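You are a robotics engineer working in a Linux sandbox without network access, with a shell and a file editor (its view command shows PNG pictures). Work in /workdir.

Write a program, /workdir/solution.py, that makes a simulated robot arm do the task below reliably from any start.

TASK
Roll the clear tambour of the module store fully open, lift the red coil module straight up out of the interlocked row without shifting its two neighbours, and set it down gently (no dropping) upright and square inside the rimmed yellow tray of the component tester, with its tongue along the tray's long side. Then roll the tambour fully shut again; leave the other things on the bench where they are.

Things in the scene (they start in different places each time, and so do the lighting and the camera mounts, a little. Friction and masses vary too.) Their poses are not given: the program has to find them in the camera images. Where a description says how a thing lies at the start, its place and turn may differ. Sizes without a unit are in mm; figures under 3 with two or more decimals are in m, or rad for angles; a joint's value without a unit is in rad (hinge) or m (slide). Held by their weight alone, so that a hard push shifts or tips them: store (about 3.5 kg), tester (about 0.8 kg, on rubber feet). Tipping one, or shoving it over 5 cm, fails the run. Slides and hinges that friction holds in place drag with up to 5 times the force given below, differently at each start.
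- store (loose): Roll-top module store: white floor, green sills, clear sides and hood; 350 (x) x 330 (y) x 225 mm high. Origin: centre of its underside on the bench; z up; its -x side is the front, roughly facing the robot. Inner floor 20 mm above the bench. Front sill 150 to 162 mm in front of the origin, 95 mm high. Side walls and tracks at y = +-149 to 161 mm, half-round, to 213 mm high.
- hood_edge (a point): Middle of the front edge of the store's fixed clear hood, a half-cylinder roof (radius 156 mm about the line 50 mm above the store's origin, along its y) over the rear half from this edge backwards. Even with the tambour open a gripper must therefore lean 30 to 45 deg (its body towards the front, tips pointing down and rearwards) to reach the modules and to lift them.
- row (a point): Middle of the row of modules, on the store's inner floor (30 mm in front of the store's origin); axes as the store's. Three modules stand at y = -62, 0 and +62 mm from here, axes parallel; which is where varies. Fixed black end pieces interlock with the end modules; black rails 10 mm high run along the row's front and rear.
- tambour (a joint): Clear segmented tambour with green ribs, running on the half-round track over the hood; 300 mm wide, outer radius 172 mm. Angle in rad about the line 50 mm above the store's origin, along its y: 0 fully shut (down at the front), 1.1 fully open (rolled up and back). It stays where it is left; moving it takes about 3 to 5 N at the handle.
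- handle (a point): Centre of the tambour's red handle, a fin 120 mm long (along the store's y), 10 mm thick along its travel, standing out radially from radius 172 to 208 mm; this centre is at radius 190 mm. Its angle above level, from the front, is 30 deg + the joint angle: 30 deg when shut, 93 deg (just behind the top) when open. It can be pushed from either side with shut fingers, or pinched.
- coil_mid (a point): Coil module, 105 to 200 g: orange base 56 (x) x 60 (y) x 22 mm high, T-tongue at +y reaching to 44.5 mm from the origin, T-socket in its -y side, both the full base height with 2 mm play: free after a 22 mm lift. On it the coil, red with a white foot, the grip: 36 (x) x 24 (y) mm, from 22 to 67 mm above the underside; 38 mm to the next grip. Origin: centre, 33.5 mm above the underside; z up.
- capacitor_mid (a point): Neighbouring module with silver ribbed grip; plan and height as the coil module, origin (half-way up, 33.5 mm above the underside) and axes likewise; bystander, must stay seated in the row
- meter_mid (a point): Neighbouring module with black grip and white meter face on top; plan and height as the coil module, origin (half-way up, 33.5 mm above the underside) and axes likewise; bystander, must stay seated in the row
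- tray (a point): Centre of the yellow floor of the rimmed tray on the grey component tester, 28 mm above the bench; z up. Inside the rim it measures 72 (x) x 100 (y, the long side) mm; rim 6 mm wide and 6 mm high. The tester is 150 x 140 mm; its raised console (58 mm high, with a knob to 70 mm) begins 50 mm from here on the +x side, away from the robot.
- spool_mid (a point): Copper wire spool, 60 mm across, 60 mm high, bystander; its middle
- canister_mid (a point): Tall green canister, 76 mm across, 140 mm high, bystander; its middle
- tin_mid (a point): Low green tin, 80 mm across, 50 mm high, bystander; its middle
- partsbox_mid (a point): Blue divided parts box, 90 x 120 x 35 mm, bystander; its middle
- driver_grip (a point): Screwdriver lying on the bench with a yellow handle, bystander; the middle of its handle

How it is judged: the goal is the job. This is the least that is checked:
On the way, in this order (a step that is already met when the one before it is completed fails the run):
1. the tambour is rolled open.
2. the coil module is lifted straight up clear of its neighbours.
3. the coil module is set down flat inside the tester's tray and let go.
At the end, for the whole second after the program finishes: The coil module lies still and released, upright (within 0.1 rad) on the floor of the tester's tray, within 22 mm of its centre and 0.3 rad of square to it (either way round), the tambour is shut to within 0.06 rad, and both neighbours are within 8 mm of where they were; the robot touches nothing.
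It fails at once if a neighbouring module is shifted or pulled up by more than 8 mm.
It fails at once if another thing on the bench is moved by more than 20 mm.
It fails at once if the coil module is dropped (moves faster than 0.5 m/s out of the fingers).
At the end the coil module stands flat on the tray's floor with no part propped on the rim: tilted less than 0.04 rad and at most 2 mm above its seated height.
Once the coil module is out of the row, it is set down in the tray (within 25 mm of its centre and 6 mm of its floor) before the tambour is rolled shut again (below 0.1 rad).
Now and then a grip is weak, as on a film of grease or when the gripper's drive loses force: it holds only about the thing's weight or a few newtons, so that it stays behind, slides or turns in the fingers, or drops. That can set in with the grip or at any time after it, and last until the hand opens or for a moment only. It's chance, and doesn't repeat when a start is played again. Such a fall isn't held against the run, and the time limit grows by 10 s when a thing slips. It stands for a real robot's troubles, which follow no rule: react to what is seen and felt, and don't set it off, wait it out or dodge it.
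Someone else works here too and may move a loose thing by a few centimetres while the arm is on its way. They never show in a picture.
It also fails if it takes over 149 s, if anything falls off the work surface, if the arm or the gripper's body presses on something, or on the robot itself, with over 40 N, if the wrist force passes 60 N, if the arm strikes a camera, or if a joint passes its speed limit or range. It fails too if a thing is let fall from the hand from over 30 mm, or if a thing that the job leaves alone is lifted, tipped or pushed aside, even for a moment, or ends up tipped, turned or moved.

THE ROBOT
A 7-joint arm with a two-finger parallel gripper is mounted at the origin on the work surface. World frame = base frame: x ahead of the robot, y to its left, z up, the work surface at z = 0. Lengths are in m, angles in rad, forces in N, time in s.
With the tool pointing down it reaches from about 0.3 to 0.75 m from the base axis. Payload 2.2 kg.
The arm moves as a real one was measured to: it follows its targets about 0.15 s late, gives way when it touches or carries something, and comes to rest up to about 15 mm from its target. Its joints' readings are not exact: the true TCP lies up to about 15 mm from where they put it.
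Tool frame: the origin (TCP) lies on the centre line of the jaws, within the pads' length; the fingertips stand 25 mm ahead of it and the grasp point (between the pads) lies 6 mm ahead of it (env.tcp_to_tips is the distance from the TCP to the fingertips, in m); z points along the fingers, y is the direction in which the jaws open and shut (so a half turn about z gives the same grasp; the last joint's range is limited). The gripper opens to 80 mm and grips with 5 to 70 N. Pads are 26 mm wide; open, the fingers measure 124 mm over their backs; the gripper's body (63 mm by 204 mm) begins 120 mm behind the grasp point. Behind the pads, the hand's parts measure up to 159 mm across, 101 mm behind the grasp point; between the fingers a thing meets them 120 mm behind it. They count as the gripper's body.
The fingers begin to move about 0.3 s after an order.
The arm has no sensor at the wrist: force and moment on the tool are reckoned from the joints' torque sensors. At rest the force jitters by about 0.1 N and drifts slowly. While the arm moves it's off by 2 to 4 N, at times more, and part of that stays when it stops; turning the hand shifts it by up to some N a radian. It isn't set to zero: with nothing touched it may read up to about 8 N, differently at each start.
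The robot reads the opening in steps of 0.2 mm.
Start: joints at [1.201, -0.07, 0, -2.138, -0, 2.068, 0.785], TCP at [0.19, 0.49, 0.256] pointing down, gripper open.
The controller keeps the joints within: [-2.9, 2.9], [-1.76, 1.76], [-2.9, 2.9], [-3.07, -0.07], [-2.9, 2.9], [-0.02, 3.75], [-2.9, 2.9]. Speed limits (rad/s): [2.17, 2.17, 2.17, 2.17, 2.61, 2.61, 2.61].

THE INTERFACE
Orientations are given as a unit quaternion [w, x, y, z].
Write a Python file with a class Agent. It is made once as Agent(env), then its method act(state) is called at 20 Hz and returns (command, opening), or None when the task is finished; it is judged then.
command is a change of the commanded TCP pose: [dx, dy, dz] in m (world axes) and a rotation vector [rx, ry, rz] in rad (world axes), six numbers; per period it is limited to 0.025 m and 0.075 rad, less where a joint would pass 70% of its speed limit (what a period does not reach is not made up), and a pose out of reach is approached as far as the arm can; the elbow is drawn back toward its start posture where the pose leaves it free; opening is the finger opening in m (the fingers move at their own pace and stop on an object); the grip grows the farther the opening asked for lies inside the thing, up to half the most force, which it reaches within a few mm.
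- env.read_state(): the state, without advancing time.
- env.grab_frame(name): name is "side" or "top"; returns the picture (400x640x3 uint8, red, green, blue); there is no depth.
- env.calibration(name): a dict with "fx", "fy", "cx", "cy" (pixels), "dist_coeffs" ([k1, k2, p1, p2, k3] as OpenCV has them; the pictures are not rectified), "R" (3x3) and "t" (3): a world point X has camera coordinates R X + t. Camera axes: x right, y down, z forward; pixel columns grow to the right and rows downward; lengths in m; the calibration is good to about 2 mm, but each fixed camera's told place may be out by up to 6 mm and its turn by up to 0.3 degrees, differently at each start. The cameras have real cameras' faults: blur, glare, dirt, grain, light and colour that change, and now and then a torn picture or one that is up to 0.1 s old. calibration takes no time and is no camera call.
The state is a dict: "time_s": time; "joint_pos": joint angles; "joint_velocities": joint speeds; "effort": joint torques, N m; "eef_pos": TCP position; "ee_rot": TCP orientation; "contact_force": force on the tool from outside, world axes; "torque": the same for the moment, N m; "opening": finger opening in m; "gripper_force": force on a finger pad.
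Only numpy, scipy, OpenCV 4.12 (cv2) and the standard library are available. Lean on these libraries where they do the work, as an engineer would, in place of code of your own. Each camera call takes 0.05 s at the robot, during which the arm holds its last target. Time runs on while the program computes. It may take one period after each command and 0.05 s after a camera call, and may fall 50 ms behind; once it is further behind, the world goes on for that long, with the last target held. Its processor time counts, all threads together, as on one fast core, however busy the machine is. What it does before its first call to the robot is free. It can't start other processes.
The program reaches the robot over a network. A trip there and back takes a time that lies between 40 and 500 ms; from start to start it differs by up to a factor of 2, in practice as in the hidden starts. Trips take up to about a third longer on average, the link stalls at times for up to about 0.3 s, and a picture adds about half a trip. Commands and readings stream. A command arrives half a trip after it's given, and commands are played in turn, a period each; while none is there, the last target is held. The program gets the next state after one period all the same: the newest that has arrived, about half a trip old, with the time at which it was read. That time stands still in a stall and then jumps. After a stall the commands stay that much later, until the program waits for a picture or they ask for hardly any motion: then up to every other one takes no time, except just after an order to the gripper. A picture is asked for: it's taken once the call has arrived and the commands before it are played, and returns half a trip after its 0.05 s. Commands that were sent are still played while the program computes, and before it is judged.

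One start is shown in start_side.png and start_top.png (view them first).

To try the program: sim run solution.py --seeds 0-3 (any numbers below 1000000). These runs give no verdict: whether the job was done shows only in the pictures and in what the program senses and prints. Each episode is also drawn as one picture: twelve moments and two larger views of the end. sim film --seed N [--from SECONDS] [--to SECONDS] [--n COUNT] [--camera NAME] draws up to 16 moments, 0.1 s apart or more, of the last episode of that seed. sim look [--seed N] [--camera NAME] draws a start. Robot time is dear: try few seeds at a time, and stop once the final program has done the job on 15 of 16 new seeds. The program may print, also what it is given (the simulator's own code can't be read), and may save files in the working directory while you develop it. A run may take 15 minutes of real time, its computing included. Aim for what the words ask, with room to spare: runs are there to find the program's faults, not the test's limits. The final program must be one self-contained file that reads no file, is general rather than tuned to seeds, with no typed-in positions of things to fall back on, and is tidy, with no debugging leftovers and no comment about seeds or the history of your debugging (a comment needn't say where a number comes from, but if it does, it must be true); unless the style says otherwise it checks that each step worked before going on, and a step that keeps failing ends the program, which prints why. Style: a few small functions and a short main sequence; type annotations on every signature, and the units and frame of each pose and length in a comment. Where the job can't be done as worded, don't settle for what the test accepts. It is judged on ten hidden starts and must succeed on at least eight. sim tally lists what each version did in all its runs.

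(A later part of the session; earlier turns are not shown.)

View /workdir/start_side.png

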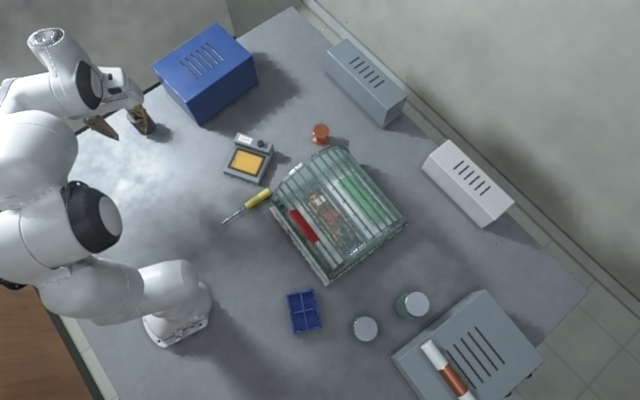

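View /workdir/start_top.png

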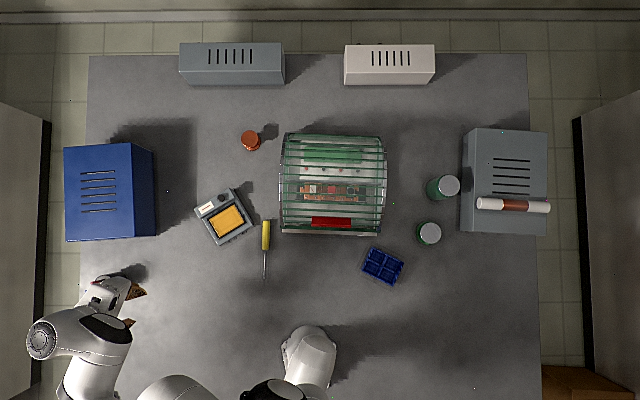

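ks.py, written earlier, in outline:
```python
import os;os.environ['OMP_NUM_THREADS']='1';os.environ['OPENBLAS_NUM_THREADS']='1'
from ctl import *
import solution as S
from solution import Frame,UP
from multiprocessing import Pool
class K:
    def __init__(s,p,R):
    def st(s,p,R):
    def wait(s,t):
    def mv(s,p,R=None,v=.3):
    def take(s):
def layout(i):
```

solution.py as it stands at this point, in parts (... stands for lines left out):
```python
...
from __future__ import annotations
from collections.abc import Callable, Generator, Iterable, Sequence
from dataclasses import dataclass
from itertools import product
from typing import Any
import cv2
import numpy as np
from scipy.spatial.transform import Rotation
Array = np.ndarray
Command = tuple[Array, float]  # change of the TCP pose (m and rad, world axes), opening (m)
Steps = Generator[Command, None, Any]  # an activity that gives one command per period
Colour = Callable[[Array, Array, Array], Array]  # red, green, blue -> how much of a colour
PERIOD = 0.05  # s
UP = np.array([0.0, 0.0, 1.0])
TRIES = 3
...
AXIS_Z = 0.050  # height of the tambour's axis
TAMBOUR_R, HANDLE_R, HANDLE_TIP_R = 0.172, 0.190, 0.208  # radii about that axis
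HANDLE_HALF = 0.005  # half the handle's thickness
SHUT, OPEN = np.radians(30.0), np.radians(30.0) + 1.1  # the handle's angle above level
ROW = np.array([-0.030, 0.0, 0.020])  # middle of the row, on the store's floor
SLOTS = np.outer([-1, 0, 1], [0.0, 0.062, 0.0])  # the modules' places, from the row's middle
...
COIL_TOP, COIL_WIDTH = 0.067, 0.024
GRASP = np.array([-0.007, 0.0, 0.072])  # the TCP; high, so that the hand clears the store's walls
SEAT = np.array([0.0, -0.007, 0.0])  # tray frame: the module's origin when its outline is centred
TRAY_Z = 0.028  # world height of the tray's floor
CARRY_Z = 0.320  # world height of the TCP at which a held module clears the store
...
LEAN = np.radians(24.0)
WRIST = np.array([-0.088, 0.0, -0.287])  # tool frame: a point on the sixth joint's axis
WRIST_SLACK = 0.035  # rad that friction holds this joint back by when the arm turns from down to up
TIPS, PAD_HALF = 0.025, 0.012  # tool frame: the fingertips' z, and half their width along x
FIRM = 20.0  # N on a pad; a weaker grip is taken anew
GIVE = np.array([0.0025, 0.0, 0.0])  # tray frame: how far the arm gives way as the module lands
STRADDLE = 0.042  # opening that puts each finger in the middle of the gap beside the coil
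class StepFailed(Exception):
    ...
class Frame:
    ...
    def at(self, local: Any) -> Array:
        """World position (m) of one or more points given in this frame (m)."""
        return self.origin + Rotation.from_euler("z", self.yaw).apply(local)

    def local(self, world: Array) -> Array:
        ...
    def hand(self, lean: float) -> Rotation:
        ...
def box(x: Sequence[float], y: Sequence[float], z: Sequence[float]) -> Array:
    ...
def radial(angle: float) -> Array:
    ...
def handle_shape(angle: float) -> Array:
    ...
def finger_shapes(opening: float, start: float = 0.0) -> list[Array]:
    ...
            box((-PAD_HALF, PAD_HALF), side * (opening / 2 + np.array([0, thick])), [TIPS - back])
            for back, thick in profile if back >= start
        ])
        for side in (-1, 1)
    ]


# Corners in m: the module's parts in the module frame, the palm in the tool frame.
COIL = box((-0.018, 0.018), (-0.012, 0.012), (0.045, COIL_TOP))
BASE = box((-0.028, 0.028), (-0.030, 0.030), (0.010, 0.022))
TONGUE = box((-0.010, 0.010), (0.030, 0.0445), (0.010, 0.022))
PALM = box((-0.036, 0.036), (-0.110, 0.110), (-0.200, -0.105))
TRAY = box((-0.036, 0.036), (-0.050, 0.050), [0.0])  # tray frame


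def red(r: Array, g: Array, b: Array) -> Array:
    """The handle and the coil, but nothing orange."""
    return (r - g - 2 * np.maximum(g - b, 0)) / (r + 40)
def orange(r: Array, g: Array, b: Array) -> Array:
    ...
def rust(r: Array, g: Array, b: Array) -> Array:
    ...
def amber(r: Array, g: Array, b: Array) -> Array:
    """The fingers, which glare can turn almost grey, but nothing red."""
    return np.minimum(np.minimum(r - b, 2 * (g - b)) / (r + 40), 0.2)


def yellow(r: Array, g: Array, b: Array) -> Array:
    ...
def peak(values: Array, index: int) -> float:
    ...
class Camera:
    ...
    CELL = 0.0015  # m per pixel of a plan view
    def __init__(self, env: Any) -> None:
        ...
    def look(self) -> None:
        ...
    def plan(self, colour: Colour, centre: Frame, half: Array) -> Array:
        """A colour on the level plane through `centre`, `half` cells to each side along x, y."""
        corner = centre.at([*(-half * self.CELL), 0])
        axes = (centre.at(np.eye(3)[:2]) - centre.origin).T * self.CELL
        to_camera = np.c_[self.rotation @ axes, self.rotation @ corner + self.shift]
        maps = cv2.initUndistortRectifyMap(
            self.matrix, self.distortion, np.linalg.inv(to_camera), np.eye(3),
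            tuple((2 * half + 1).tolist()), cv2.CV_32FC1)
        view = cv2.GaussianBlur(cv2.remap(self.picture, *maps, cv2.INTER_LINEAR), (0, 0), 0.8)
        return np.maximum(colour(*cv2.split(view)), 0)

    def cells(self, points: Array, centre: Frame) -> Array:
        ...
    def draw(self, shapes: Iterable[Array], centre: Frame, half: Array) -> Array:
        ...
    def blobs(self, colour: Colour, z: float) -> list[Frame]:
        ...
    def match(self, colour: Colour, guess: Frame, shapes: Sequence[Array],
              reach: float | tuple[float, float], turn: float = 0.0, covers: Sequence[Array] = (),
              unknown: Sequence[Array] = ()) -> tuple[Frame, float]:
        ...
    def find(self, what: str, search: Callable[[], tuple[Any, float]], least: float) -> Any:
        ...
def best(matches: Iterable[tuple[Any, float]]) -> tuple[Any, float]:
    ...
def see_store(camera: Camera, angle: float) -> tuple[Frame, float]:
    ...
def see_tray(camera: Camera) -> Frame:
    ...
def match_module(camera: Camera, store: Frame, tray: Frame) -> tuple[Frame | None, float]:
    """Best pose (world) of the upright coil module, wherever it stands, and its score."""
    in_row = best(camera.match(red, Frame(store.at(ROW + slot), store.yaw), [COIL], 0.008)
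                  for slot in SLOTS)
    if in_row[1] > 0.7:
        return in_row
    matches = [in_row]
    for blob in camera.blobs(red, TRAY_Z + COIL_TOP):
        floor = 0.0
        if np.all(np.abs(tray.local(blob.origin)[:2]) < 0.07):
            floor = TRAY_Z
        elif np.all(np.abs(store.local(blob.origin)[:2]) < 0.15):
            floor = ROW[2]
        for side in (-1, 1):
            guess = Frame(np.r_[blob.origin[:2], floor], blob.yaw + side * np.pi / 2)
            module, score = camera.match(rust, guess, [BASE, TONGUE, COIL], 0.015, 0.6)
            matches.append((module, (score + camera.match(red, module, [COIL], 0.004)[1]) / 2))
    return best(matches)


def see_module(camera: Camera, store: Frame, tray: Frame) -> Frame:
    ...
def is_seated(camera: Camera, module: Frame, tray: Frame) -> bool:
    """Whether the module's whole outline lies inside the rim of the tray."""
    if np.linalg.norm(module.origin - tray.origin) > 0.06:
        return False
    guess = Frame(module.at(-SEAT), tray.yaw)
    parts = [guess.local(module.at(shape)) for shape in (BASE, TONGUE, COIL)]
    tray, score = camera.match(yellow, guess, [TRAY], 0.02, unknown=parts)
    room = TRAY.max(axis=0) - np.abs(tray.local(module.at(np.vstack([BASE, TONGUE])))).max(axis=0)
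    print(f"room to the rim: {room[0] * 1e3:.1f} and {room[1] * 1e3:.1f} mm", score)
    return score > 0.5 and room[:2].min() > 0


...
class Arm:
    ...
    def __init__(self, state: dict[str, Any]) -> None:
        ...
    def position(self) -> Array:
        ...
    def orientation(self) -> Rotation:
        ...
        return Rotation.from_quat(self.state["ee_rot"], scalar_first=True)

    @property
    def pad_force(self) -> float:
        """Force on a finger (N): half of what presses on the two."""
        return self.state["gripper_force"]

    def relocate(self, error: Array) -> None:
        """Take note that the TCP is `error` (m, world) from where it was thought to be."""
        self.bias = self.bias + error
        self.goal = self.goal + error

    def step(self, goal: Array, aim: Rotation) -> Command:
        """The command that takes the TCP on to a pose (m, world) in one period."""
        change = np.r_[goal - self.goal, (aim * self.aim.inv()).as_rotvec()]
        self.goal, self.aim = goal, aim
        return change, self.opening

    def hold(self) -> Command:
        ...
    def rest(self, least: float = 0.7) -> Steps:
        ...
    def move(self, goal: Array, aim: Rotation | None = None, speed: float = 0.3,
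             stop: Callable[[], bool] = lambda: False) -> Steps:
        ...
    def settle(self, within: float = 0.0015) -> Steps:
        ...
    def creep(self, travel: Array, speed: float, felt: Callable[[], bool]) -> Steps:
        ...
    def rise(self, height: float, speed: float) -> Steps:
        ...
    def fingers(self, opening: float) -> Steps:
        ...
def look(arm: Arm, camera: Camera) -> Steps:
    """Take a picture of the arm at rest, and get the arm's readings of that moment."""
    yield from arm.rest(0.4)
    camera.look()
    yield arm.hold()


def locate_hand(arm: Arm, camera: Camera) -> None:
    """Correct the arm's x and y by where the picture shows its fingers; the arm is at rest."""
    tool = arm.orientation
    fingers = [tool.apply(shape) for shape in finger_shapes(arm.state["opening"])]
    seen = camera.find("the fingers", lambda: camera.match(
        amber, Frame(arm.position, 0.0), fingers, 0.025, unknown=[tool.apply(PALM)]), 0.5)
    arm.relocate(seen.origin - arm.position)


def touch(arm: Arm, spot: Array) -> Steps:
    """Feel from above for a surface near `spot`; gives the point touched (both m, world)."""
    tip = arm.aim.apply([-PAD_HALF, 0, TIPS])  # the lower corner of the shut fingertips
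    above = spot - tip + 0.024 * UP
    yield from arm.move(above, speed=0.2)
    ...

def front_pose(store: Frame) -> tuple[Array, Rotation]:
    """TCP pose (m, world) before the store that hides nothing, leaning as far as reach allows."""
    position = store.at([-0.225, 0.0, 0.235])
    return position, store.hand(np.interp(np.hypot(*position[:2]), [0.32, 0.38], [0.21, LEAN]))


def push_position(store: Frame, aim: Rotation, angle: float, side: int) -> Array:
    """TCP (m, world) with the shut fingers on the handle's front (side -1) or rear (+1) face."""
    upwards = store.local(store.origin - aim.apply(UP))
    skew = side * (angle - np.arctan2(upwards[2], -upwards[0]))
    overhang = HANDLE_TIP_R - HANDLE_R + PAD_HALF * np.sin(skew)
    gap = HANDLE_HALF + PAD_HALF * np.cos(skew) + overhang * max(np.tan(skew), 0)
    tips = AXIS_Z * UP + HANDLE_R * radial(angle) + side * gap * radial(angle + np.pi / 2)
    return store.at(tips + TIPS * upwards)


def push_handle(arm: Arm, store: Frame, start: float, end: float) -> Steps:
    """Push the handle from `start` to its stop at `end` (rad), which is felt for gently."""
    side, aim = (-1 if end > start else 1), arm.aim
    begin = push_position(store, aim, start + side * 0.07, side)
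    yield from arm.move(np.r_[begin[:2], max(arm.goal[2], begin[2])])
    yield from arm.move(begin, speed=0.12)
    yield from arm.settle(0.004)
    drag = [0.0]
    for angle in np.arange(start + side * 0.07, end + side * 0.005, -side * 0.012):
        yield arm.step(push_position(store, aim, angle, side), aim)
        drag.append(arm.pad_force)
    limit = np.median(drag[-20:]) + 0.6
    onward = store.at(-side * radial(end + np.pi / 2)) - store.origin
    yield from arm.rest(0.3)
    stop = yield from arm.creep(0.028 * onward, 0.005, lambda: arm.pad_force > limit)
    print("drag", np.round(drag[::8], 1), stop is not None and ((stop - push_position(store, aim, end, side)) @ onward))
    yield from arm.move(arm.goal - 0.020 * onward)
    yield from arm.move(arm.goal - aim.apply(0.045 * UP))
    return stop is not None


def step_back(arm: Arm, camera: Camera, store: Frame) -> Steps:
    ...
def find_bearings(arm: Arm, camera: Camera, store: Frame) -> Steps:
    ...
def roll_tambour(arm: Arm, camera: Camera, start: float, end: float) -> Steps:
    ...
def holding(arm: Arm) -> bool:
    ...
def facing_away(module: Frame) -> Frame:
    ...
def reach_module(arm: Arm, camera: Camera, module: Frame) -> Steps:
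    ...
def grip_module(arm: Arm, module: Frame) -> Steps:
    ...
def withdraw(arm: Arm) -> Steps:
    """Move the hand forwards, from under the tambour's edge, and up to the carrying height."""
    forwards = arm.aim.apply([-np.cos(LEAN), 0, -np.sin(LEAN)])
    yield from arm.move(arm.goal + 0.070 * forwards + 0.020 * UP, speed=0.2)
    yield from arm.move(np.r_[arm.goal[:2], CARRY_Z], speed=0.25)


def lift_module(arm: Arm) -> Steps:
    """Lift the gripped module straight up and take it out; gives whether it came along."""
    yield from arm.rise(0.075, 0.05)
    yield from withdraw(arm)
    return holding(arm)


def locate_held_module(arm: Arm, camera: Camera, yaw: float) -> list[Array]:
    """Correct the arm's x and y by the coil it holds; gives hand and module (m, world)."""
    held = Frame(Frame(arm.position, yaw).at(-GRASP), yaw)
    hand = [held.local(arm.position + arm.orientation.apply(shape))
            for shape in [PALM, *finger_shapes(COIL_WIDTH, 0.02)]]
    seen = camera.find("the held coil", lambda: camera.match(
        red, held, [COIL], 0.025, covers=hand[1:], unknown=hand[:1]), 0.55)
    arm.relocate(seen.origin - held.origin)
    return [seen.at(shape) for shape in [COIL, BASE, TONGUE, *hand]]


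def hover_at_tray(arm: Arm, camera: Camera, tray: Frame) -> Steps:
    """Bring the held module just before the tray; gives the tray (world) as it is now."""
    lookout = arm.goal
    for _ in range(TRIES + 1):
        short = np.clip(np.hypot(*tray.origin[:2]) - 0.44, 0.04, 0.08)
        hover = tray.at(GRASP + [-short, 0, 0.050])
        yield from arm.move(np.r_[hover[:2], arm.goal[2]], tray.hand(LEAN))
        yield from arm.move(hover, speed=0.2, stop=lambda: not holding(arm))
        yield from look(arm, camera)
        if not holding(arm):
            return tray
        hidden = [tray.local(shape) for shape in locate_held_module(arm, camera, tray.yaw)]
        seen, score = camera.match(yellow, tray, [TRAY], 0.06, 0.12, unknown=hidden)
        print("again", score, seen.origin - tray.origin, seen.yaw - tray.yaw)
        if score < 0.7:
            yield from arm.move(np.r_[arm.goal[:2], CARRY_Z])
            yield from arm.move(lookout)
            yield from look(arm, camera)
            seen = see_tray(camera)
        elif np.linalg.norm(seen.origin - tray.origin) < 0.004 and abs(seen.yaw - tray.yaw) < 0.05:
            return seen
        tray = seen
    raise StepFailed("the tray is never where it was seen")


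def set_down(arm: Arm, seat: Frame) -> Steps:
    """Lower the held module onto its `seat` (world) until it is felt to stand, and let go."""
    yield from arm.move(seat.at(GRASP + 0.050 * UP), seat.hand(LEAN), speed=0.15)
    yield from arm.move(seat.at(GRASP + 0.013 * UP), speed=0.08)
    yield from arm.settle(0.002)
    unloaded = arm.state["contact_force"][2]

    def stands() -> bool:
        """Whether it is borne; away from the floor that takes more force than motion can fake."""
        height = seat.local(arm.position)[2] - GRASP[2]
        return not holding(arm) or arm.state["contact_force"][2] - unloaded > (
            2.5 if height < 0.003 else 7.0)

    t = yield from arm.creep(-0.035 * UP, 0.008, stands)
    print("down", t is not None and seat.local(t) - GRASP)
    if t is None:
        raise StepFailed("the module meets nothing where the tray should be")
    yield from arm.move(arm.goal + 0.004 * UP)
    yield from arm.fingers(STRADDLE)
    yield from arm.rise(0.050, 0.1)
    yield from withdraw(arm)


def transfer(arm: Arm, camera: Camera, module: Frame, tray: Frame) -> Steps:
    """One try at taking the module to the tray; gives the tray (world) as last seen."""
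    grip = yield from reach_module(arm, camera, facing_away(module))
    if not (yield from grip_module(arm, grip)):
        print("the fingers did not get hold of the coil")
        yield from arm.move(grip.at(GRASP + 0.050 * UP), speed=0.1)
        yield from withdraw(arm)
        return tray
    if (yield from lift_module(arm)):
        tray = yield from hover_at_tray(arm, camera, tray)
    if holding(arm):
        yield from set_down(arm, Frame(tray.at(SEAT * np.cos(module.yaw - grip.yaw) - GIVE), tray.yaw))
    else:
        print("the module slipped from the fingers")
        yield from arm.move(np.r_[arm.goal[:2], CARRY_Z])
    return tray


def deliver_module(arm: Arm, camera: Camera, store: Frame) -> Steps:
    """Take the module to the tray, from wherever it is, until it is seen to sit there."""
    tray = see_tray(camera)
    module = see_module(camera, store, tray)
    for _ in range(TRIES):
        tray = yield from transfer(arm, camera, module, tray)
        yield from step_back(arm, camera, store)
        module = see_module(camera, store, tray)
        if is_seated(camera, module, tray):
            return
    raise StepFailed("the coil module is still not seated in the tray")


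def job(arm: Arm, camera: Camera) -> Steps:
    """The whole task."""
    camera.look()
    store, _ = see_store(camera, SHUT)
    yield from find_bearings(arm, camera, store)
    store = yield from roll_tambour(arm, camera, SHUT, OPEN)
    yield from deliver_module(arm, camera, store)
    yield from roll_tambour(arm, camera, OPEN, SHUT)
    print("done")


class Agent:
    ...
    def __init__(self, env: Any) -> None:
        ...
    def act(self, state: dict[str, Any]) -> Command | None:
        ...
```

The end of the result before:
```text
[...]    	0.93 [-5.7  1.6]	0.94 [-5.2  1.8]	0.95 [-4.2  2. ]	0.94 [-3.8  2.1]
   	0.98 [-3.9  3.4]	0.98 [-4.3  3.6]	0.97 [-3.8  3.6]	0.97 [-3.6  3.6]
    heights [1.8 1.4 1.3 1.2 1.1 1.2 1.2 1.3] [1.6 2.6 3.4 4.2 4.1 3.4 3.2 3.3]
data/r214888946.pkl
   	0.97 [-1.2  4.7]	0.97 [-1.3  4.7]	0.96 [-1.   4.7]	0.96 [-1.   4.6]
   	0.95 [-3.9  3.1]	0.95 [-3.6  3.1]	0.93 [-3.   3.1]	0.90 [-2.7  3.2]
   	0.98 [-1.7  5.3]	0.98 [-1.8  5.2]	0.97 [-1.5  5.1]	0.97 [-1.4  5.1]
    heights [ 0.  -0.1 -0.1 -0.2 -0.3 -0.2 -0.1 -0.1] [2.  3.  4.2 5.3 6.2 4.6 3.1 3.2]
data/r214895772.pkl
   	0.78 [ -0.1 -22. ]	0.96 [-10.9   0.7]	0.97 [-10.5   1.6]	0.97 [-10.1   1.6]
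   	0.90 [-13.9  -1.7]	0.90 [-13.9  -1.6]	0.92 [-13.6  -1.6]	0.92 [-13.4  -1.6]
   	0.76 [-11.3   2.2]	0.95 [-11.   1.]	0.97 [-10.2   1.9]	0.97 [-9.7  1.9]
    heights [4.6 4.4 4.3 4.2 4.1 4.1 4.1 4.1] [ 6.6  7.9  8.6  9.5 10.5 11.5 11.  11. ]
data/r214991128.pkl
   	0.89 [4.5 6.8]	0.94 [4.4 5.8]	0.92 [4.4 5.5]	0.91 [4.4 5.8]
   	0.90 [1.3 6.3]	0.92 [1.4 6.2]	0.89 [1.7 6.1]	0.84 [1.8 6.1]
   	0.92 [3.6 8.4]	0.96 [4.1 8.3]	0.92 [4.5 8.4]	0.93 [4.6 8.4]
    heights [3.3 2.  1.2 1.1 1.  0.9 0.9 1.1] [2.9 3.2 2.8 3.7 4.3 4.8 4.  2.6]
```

```bash
cd /workdir; grep -A45 "^seed 11:" all.txt | grep -e handle; python3 - <<'E'
import pickle,numpy as np
np.set_printoptions(precision=1,suppress=True,linewidth=220)
for f in ('data/r214895772.pkl','data/r214888946.pkl'):
  L=pickle.load(open(f,'rb'))['log'];i=[j for j,l in enumerate(L) if l[0] in('roll_.push_','push_.creep','push_.rest')]
  for a in np.split(i,np.where(np.diff(i)>1)[0]+1):
    f0=L[a[0]][1]['contact_force'];print(f)
    print(' pad',np.array([L[j][1]['gripper_force'] for j in a[::4]]))
    for k in range(3):print(' F',np.array([L[j][1]['contact_force'][k]-f0[k] for j in a[::4]]).round().astype(int))
    print(' x',np.array([L[j][1]['eef_pos'][0]*1e3 for j in a[::4]]).round().astype(int))
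E
python3 plot.py data/r214895772.pkl 58 97
```

View /workdir/z.png

```text
        0.0 the tambour's handle   0.95 [451.4 -25.6 145. ] -0.208
       11.8 the tambour's handle   0.96 [451.6 -25.7 145. ] -0.207
       11.8 the tambour's handle   0.96 [451.6 -25.7 145. ] -0.207
       31.9 the tambour's handle   0.89 [622.3 -61.7 239.7] -0.202
       76.7 the tambour's handle   0.89 [622.2 -61.8 239.7] -0.213
       95.8 the tambour's handle   0.95 [441.9 -23.2 145. ] -0.213
        0.0 the tambour's handle   0.96 [486.9  -4.  145. ] -0.16
data/r214895772.pkl
 pad [0.  0.  0.  0.  0.  0.  0.  1.7 2.6 3.  2.9 3.  2.7 2.4 2.4 2.5 2.7 2.5 2.5 2.5 2.4 2.4 2.4 2.4 2.4 2.3 2.3 2.2 2.2 2.1 2.1 2.1 2.1 2.1 2.1 2.1 2.1 2.1 2.1 2.1 2.1 2.1 2.1 2.1 2.1 2.1 2.1 2.1 2.1 2.1 2.1 2.1 2.  2.
 2.  2.  2.  2.5]
 F [ 0  0  0  0  0 -2 -1 -3 -5 -2 -5 -4 -4 -5 -4 -6 -7 -4 -6 -5 -5 -5 -5 -6 -7 -7 -8 -5 -5 -7 -7 -7 -7 -7 -7 -6 -6 -6 -6 -6 -7 -6 -6 -7 -7 -7 -6 -6 -6 -6 -6 -6 -7 -7 -7 -7 -7 -7]
 F [ 0  0  0  0  0  2  1 -1  0  2  2  1  1  1  1  3  2  2  3  1 -1 -1 -1  0 -1  0  1  1  0  0  0  1  1  1  1  1  0 -1  0  1  0  0  1  1  0  0 -1 -2 -2 -2 -2 -3 -2 -2 -2 -2 -2 -2]
 F [ 0  0  0  0 -1 -2 -2 -6 -9 -8 -6 -6 -7 -7 -7 -4 -2 -5 -3 -3 -3 -3 -3 -4 -2  0  0  1  1  1  0  1  1  1  0  0  1  1  0  0  0  0  0  0  1  0 -1 -1 -1  0  1  1  1  1  1  1  1  1]
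 x [420 420 420 420 421 429 435 437 437 442 448 454 458 468 471 481 487 492 502 509 518 525 530 541 550 560 570 579 588 591 591 591 591 591 591 591 592 593 594 595 596 597 599 599 601 601 603 603 604 606 607 608 608 609
 611 611 612 613]
data/r214895772.pkl
 pad [0.  0.  0.  0.  0.  0.  2.2 2.4 2.3 2.3 2.4 2.4 2.4 2.5 2.5 2.7 2.7 2.7 2.8 2.8 2.7 2.7 2.6 2.6 2.6 2.5 2.5 2.4 2.4 1.9 2.  2.  2.  2.1 2.3 2.3 2.3 2.3 2.3 2.3 2.2 2.2 2.2 2.2 2.2 2.2 2.2 2.2 2.2 2.2 2.2 2.2 2.3 2.5
 2.7 2.9 3.1]
 F [ 0  0  0  0  0  1  7  8  8  7 10 10  9  9  8 10 10  9  9  7  7  7  9  9  9  9  8  8  7  7  7  7  7  7  7  7  7  7  7  7  7  7  7  7  7  7  7  7  7  7  6  7  8  8  8  8  7]
 F [ 0  0  0  0  0  0 -1  0  0 -2 -1 -2 -1 -1 -2  0 -2 -1  0 -1 -2 -1 -2  0  0  0  0  0  0 -1 -1 -1 -1 -1 -1 -1 -1 -2 -1 -1 -1 -2 -2 -1 -1 -1 -1 -1 -1 -1  0  0  0  0  0  0  0]
 F [ 0  0  0  0  0 -1 -4 -5 -4 -5 -6 -6 -5 -6 -5 -6 -4 -3 -4 -1 -1 -3 -3 -4 -2  1  1  0  0  0  0  0  0  0  0  0  0  0  1  0  1  1  1  1  0  0  0  0  0  0  0  0  1  1  1  2  2]
 x [663 663 663 663 663 657 651 643 637 623 612 602 595 583 575 566 558 548 540 533 526 518 510 503 496 490 483 477 472 470 470 470 470 470 470 469 469 468 468 467 466 466 465 465 464 464 463 463 462 462 461 460 460 460
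 460 460 460]
data/r214888946.pkl
 pad [0.  0.  0.  0.  0.  1.5 2.6 2.5 2.5 2.4 2.4 2.4 2.4 2.3 2.3 2.3 2.3 2.3 2.4 2.4 2.4 2.4 2.4 2.3 2.3 2.2 2.2 2.1 2.  2.  2.  2.  2.1 2.1 2.1 2.1 2.1 2.1 2.1 2.1 2.1 2.  2.  2.  2.  2.5 2.7]
 F [ 0  0  0  0  1  0 -3 -5 -4 -2 -2 -2 -1 -2 -3 -2 -3 -4 -4 -4 -5 -2 -2 -3 -3 -3 -3 -3 -3 -3 -3 -3 -3 -3 -3 -3 -3 -3 -3 -4 -3 -3 -4 -4 -4 -5 -5]
 F [ 0  0  0  0 -1  1  1  0 -1 -1 -1 -1 -1 -1 -1 -2 -2 -1 -1  0 -1 -2 -2 -1  1  0 -1 -1 -1 -1 -1 -1  0 -1 -1 -1 -1 -1 -1  0 -1 -1 -2 -2 -2 -2 -2]
 F [ 0  0  0  0 -2 -3 -6 -6 -5 -4 -5 -4 -4 -6 -7 -6 -5 -5 -5 -4 -4 -3 -2 -3 -2 -3 -3 -2 -2 -2 -2 -3 -3 -3 -3 -3 -2 -3 -2 -2 -3 -3 -3 -3 -3 -2 -3]
 x [455 455 455 455 458 465 465 471 477 483 490 495 500 505 514 522 530 538 546 552 561 570 579 586 597 604 614 622 622 622 622 622 622 623 624 625 626 627 628 629 630 631 632 633 634 635 635]
data/r214888946.pkl
 pad [0.  0.  0.  0.  0.  2.  2.6 2.6 2.6 2.6 2.6 2.6 2.6 2.6 2.6 2.6 2.7 2.7 2.6 2.6 2.6 2.5 2.5 2.4 2.4 2.3 2.3 2.2 2.1 1.8 1.8 1.8 2.  2.1 2.1 2.1 2.1 2.1 2.1 2.1 2.1 2.1 2.1 2.1 2.2 2.4 2.7 3. ]
 F [0 0 0 0 1 4 6 4 5 3 3 4 4 5 5 5 6 6 5 6 5 5 3 4 5 4 5 4 2 2 2 2 2 2 3 2 2 2 3 3 3 3 3 2 3 3 2 2]
 F [ 0  0  0  0  0 -1 -1 -2 -1 -1 -1  0 -1  0  0  1  0  0 -1 -1 -2 -2 -2 -1 -1 -1 -2 -5 -3 -3 -3 -3 -3 -3 -2 -2 -3 -3 -3 -3 -3 -3 -3 -2 -2 -2 -2 -2]
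 F [ 0  0  0  1  1  0 -1 -1  0 -1 -1 -1 -2  0  0  0 -1  0  1  0  2  2  3  3  3  3  3  4  3  3  3  3  3  4  4  3  3  3  3  3  3  3  4  4  5  5  6  7]
 x [689 689 689 689 685 677 672 662 651 642 632 621 615 603 595 584 576 567 558 550 542 534 527 519 513 507 500 493 489 489 489 489 489 489 488 488 487 487 486 485 485 484 484 483 483 483 483 483]
```

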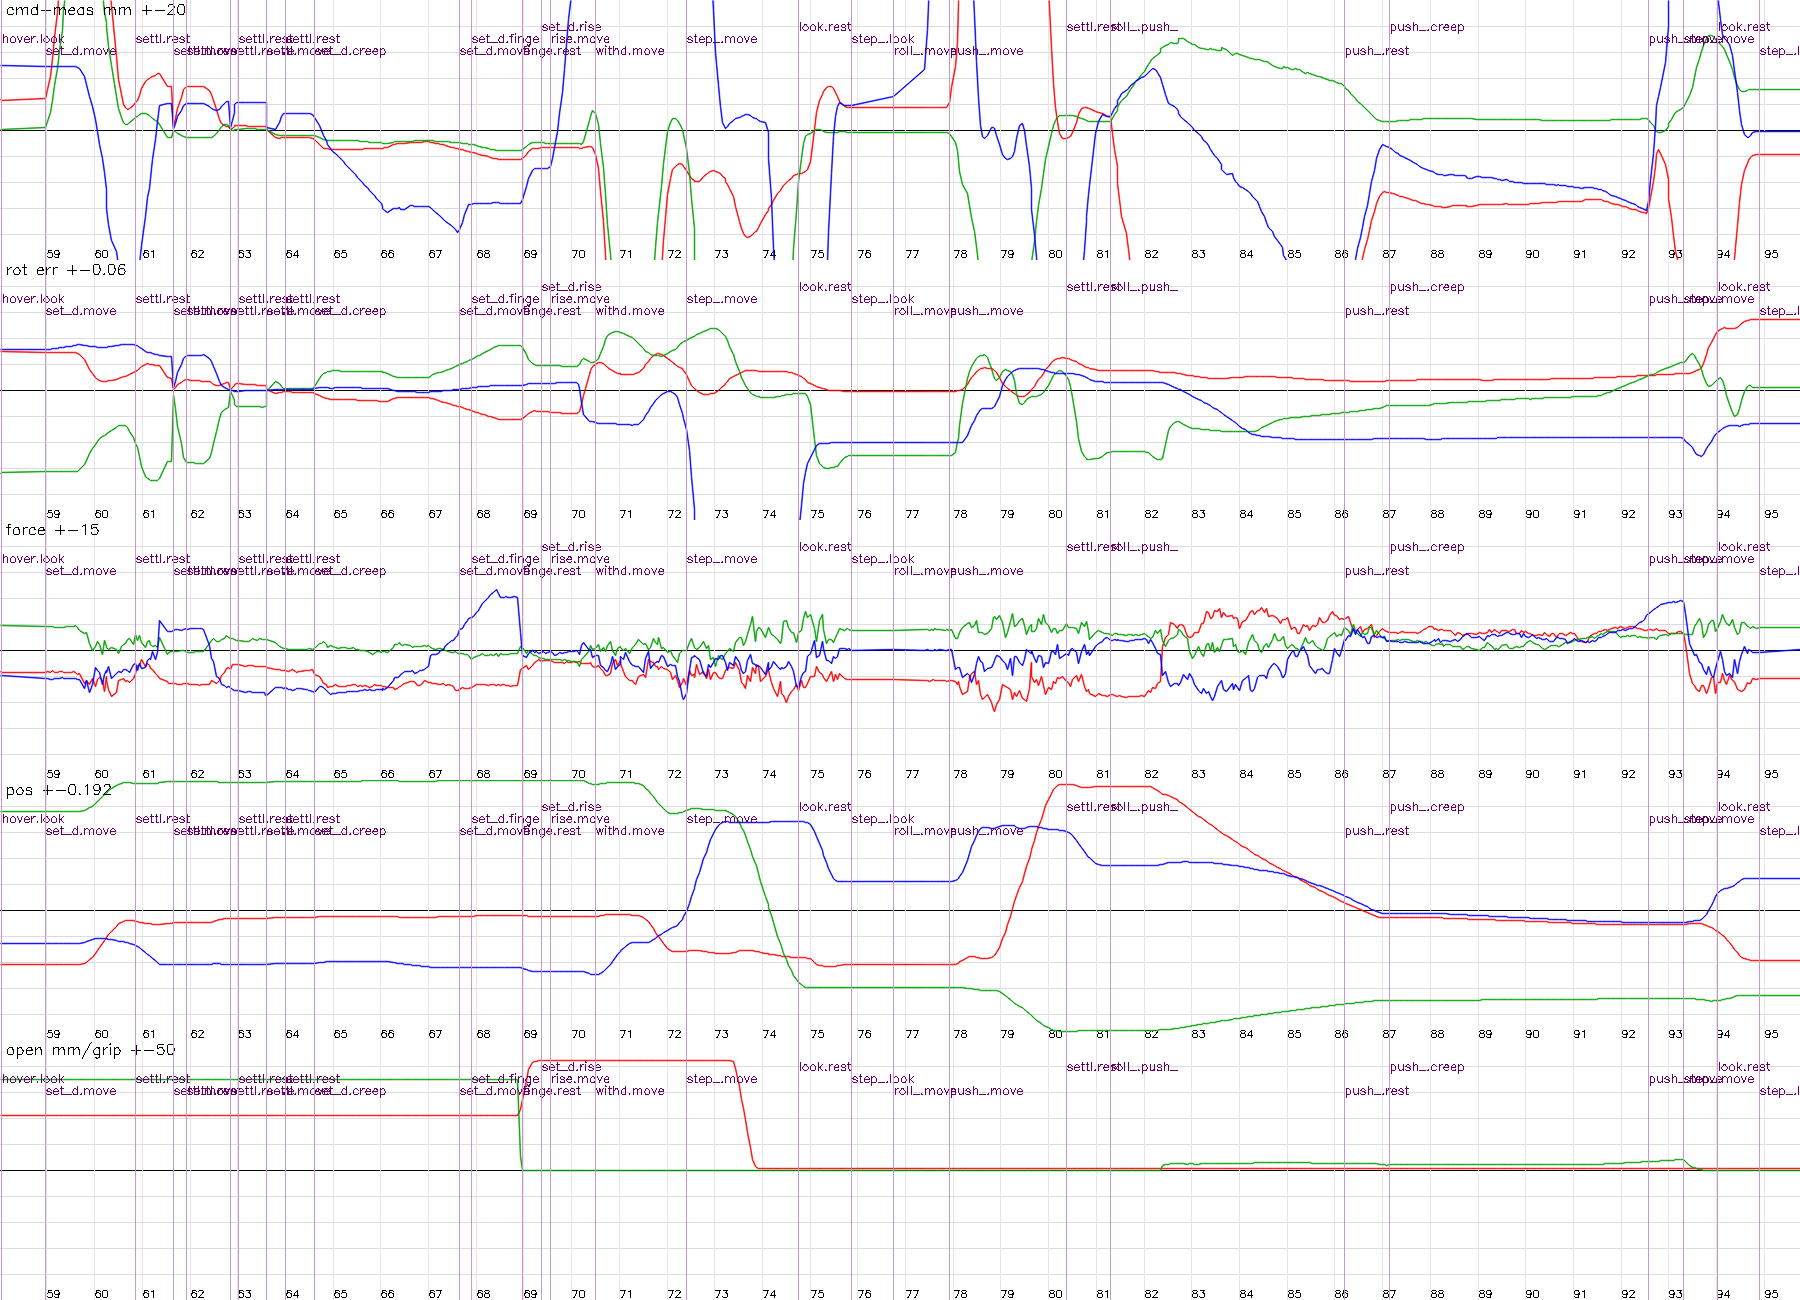

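```bash
cd /workdir; python3 - <<'E'
s=open('solution.py').read()
def rep(a,b):
    global s
    assert s.count(a)==1,(a,s.count(a));s=s.replace(a,b)
def cut(a,b,new):
    global s
    i=s.index(a);j=s.index(b,i);s=s[:i]+new+s[j:]
rep('''almost grey, but nothing red."""
    return np.minimum(np.minimum(r - b, 2 * (g - b)) / (r + 40), 0.2)''','''almost grey, but nothing red or lemon yellow."""
    return np.minimum(2 * np.minimum(r - g - 0.1 * (g - b), g - b) / (r + 40), 0.18)''')
rep('''PALM = box((-0.036, 0.036), (-0.110, 0.110), (-0.200, -0.105))''','''HAND = [box((-0.036, 0.036), (-0.110, 0.110), (-0.200, -0.105)),
        box((-0.052, 0.052), (-0.052, 0.052), (-0.300, -0.180))]''')
rep("the palm in the tool frame","the gripper's body and the wrist in the tool frame")
cut("def locate_hand","def touch",'''def locate_hand(arm: Arm, camera: Camera) -> None:
    """Correct the arm's x and y by where the picture shows its fingers."""
    fingers, hand = arm.turned(finger_shapes(arm.state["opening"])), arm.turned(HAND)
    seen = camera.find("the fingers", lambda: camera.match(
        amber, Frame(arm.position, 0.0), fingers, 0.025, unknown=hand), 0.6)
    arm.relocate(seen.origin - arm.position)


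''')
rep('''    def relocate(''','''    def turned(self, shapes: Iterable[Array]) -> list[Array]:
        """Shapes given in the tool frame (m), as offsets from the TCP along the world's axes."""
        return [self.orientation.apply(shape) for shape in shapes]

    def relocate(''')
rep('''        change = np.r_[goal - self.goal''','''        if np.linalg.norm(self.state["contact_force"]) > 32:
            raise StepFailed("the arm has run into something")
        change = np.r_[goal - self.goal''')
cut("def push_position","def push_handle",'''def push_position(store: Frame, aim: Rotation, angle: float, side: int) -> Array:
    """TCP (m, world) with the shut fingers on the handle's front (side -1) or rear (+1) face.

    The fingers' depth on the handle changes on the way, so that their friction takes from the
    sideways push on the store, which slides easily, or presses it down.
    """
    depths = [0.030, 0.015, 0.020] if side < 0 else [0.021, 0.020, 0.012]
    depth = np.interp(angle, [SHUT, 1.2, OPEN], depths)
    face, outwards = store.turned([side * radial(angle + np.pi / 2), radial(angle)])
    edge = store.at(AXIS_Z * UP) + HANDLE_TIP_R * outwards + HANDLE_HALF * face
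    pointing = aim.apply(UP)
    corner = edge + depth * (pointing if pointing @ face > 0 else -outwards)
    return corner + aim.apply([side * PAD_HALF, 0, -TIPS])


''')
rep('''        return self.origin + Rotation.from_euler("z", self.yaw).apply(local)
''','''        return self.origin + self.turned(local)

    def turned(self, local: Any) -> Array:
        """One or more vectors of this frame, along the world's axes."""
        return Rotation.from_euler("z", self.yaw).apply(local)
''')
rep("(centre.at(np.eye(3)[:2]) - centre.origin).T","centre.turned(np.eye(3)[:2]).T")
cut("    drag = [0.0]",'    print("drag"','''    angle, drag = start + side * 0.07, []
    while side * (angle - end) > 0.012:
        angle -= side * (0.008 if angle > 1.2 else 0.012)  # slowest where the push is level
        yield arm.step(push_position(store, aim, angle, side), aim)
        drag.append(arm.pad_force)
    yield from arm.rest(0.3)
    limit = max(np.median(drag[-20:]), arm.pad_force + 0.3) + 0.5
    onward = store.turned(-side * radial(end + np.pi / 2))
    stop = yield from arm.creep(0.028 * onward, 0.005, lambda: arm.pad_force > limit)
''')
cut("def locate_held_module","def hover_at_tray",'''def locate_held_module(arm: Arm, camera: Camera) -> list[Array]:
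    """Correct the arm's x and y by the coil it holds; gives hand and module (m, world)."""
    to_tool = Frame(np.zeros(3), 0.0).hand(LEAN).inv()
    module = arm.turned(to_tool.apply(shape - GRASP) for shape in (COIL, BASE, TONGUE))
    fingers, hand = arm.turned(finger_shapes(COIL_WIDTH, 0.02)), arm.turned(HAND)
    seen = camera.find("the held coil", lambda: camera.match(
        red, Frame(arm.position, 0.0), module[:1], 0.022, covers=fingers, unknown=hand), 0.6)
    arm.relocate(seen.origin - arm.position)
    return [seen.at(shape) for shape in module + fingers + hand]


''')
rep('''        yield from arm.move(hover, speed=0.2, stop=lambda: not holding(arm))
''','''        yield from arm.move(hover, speed=0.2, stop=lambda: not holding(arm))
        # Far from the camera the wrist would hide the coil, unless the hand leans further.
        ray = tray.local(hover) - tray.local(camera.place)
        yield from arm.move(hover, tray.hand(max(LEAN, np.arctan2(ray[0], -ray[2]) + 0.32)))
''')
rep("locate_held_module(arm, camera, tray.yaw)","locate_held_module(arm, camera)")
rep('''    yield from arm.move(arm.goal + 0.004 * UP)
    yield from arm.fingers(STRADDLE)
    yield from arm.rise(0.050, 0.1)
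    yield from withdraw(arm)
''','''    yield from arm.move(arm.goal + 0.004 * UP)
    flat = holding(arm) and height() < 0.0035
    yield from arm.fingers(STRADDLE)
    yield from arm.rise(0.050, 0.1)
    yield from withdraw(arm)
    return flat
''')
rep('''        height = seat.local(arm.position)[2] - GRASP[2]
''','')
rep("height < 0.003 else","height() < 0.003 else")
rep('''    def stands()''','''    def height() -> float:
        """Height (m) of the module's underside over the tray's floor."""
        return seat.local(arm.position)[2] - GRASP[2]

    def stands()''')
rep('''until it is felt to stand, and let go."""''','''until it is felt to stand, and let go.

    Gives whether it was felt to stand on the tray's floor rather than on its rim.
    """''')
cut("def transfer","def job",'''def transfer(arm: Arm, camera: Camera, module: Frame, tray: Frame) -> Steps:
    """One try at taking the module to the tray; gives its seat (world) if it was set down flat."""
    grip = yield from reach_module(arm, camera, facing_away(module))
    if not (yield from grip_module(arm, grip)):
        print("the fingers did not get hold of the coil")
        yield from arm.move(grip.at(GRASP + 0.050 * UP), speed=0.1)
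        yield from withdraw(arm)
        return None
    yield from arm.rise(0.075, 0.05)
    yield from withdraw(arm)
    if holding(arm):
        tray = yield from hover_at_tray(arm, camera, tray)
    if not holding(arm):
        print("the module slipped from the fingers")
        yield from arm.move(np.r_[arm.goal[:2], CARRY_Z])
        return None
    seat = Frame(tray.at(SEAT * np.cos(module.yaw - grip.yaw)), tray.yaw)
    flat = yield from set_down(arm, Frame(seat.at(-GIVE), seat.yaw))
    return seat if flat else None


def deliver_module(arm: Arm, camera: Camera, store: Frame) -> Steps:
    """Take the module to the tray, from wherever it is, until it is seen to sit there."""
    tray = see_tray(camera)
    module = see_module(camera, store, tray)
    for _ in range(TRIES):
        seat = yield from transfer(arm, camera, module, tray)
        yield from step_back(arm, camera, store)
        if seat: print("final", (lambda m: (seat.local(m[0].origin), m[1]))(camera.match(red, seat, [COIL], 0.02)))
        if seat and camera.match(red, seat, [COIL], 0.008)[1] > 0.7:
            return
        module = see_module(camera, store, tray)
        if is_seated(camera, module, tray):
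            return
    raise StepFailed("the coil module is still not seated in the tray")


''')
cut("def lift_module","def locate_held","")
cut("        floor = 0.0\n","    return best(matches)",'''        x, y, _ = store.local(blob.origin)
        if x > 0 and abs(y) < 0.15:
            continue  # the handle, or out of reach under the hood
        floor = ROW[2] if x > -0.15 and abs(y) < 0.15 else 0.0
        if np.linalg.norm(tray.local(blob.origin)[:2]) < 0.09:
            floor = TRAY_Z
        for side in (-1, 1):
            guess = Frame(np.r_[blob.origin[:2], floor], blob.yaw + side * np.pi / 2)
            module, score = camera.match(rust, guess, [BASE, TONGUE, COIL], 0.015, 0.6)
            matches.append((module, (score + camera.match(red, module, [COIL], 0.004)[1]) / 2))
''')
rep("tray.origin) > 0.06","tray.origin) > 0.08")
open('solution.py','w').write(s)
E
cat > ks2.py <<'E'
from ks import *
C=np.array([.39,-.05,1.35]);G=S.GRASP
def run2(a):
    i,extra=a;st,tr,y=layout(i);L=S.LEAN
    k=K(st.at([-.1,y,.32]),st.hand(L));k.take()
    sh=np.clip(np.hypot(*tr.origin[:2])-.44,.04,.08);h=tr.at(G+[-sh,0,.05]);ray=tr.local(h)-tr.local(C);LL=max(L,np.arctan2(ray[0],-ray[2])+extra)
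    k.mv(np.r_[h[:2],.32],tr.hand(L));k.mv(h,v=.2);k.mv(h,tr.hand(LL));k.wait(2);k.mv(tr.at(G+.05*UP),tr.hand(L),v=.15);k.mv(tr.at(G+.013*UP),v=.08);k.wait(2);k.mv(tr.at(G),v=.015);k.wait(2)
    k.mv(k.p+.05*UP,v=.1);k.mv(k.p+tr.turned([-.07,0,.02]),v=.2);k.mv(np.r_[k.p[:2],.32],v=.25)
    return (*k.take(),np.degrees(LL),np.hypot(*tr.origin[:2]))
if __name__=='__main__':
  with Pool(4) as P:
    for e in(0,.32):
        O=np.array(P.map(run2,[(i,e) for i in range(120)]));print(e,O[np.argsort(-O[:,1])[:6]],O[:,3].max())
E
python3 ks2.py
```

```text
0 [[ 0.    0.49  0.09 24.    0.66]
 [ 0.    0.46  0.11 24.    0.7 ]
 [ 0.    0.45  0.1  24.    0.68]
 [ 0.    0.45  0.03 24.    0.48]
 [ 0.    0.44  0.02 24.    0.49]
 [ 0.    0.42  0.   24.    0.48]] 24.000000000000004
0.32 [[ 0.07  1.    0.06 31.85  0.68]
 [ 0.15  1.    0.08 34.35  0.68]
 [ 0.62  1.    0.02 31.93  0.62]
 [ 0.49  1.    0.06 33.34  0.66]
 [ 0.24  1.    0.07 33.26  0.66]
 [ 0.11  1.    0.08 32.99  0.67]] 35.25836326927386
```

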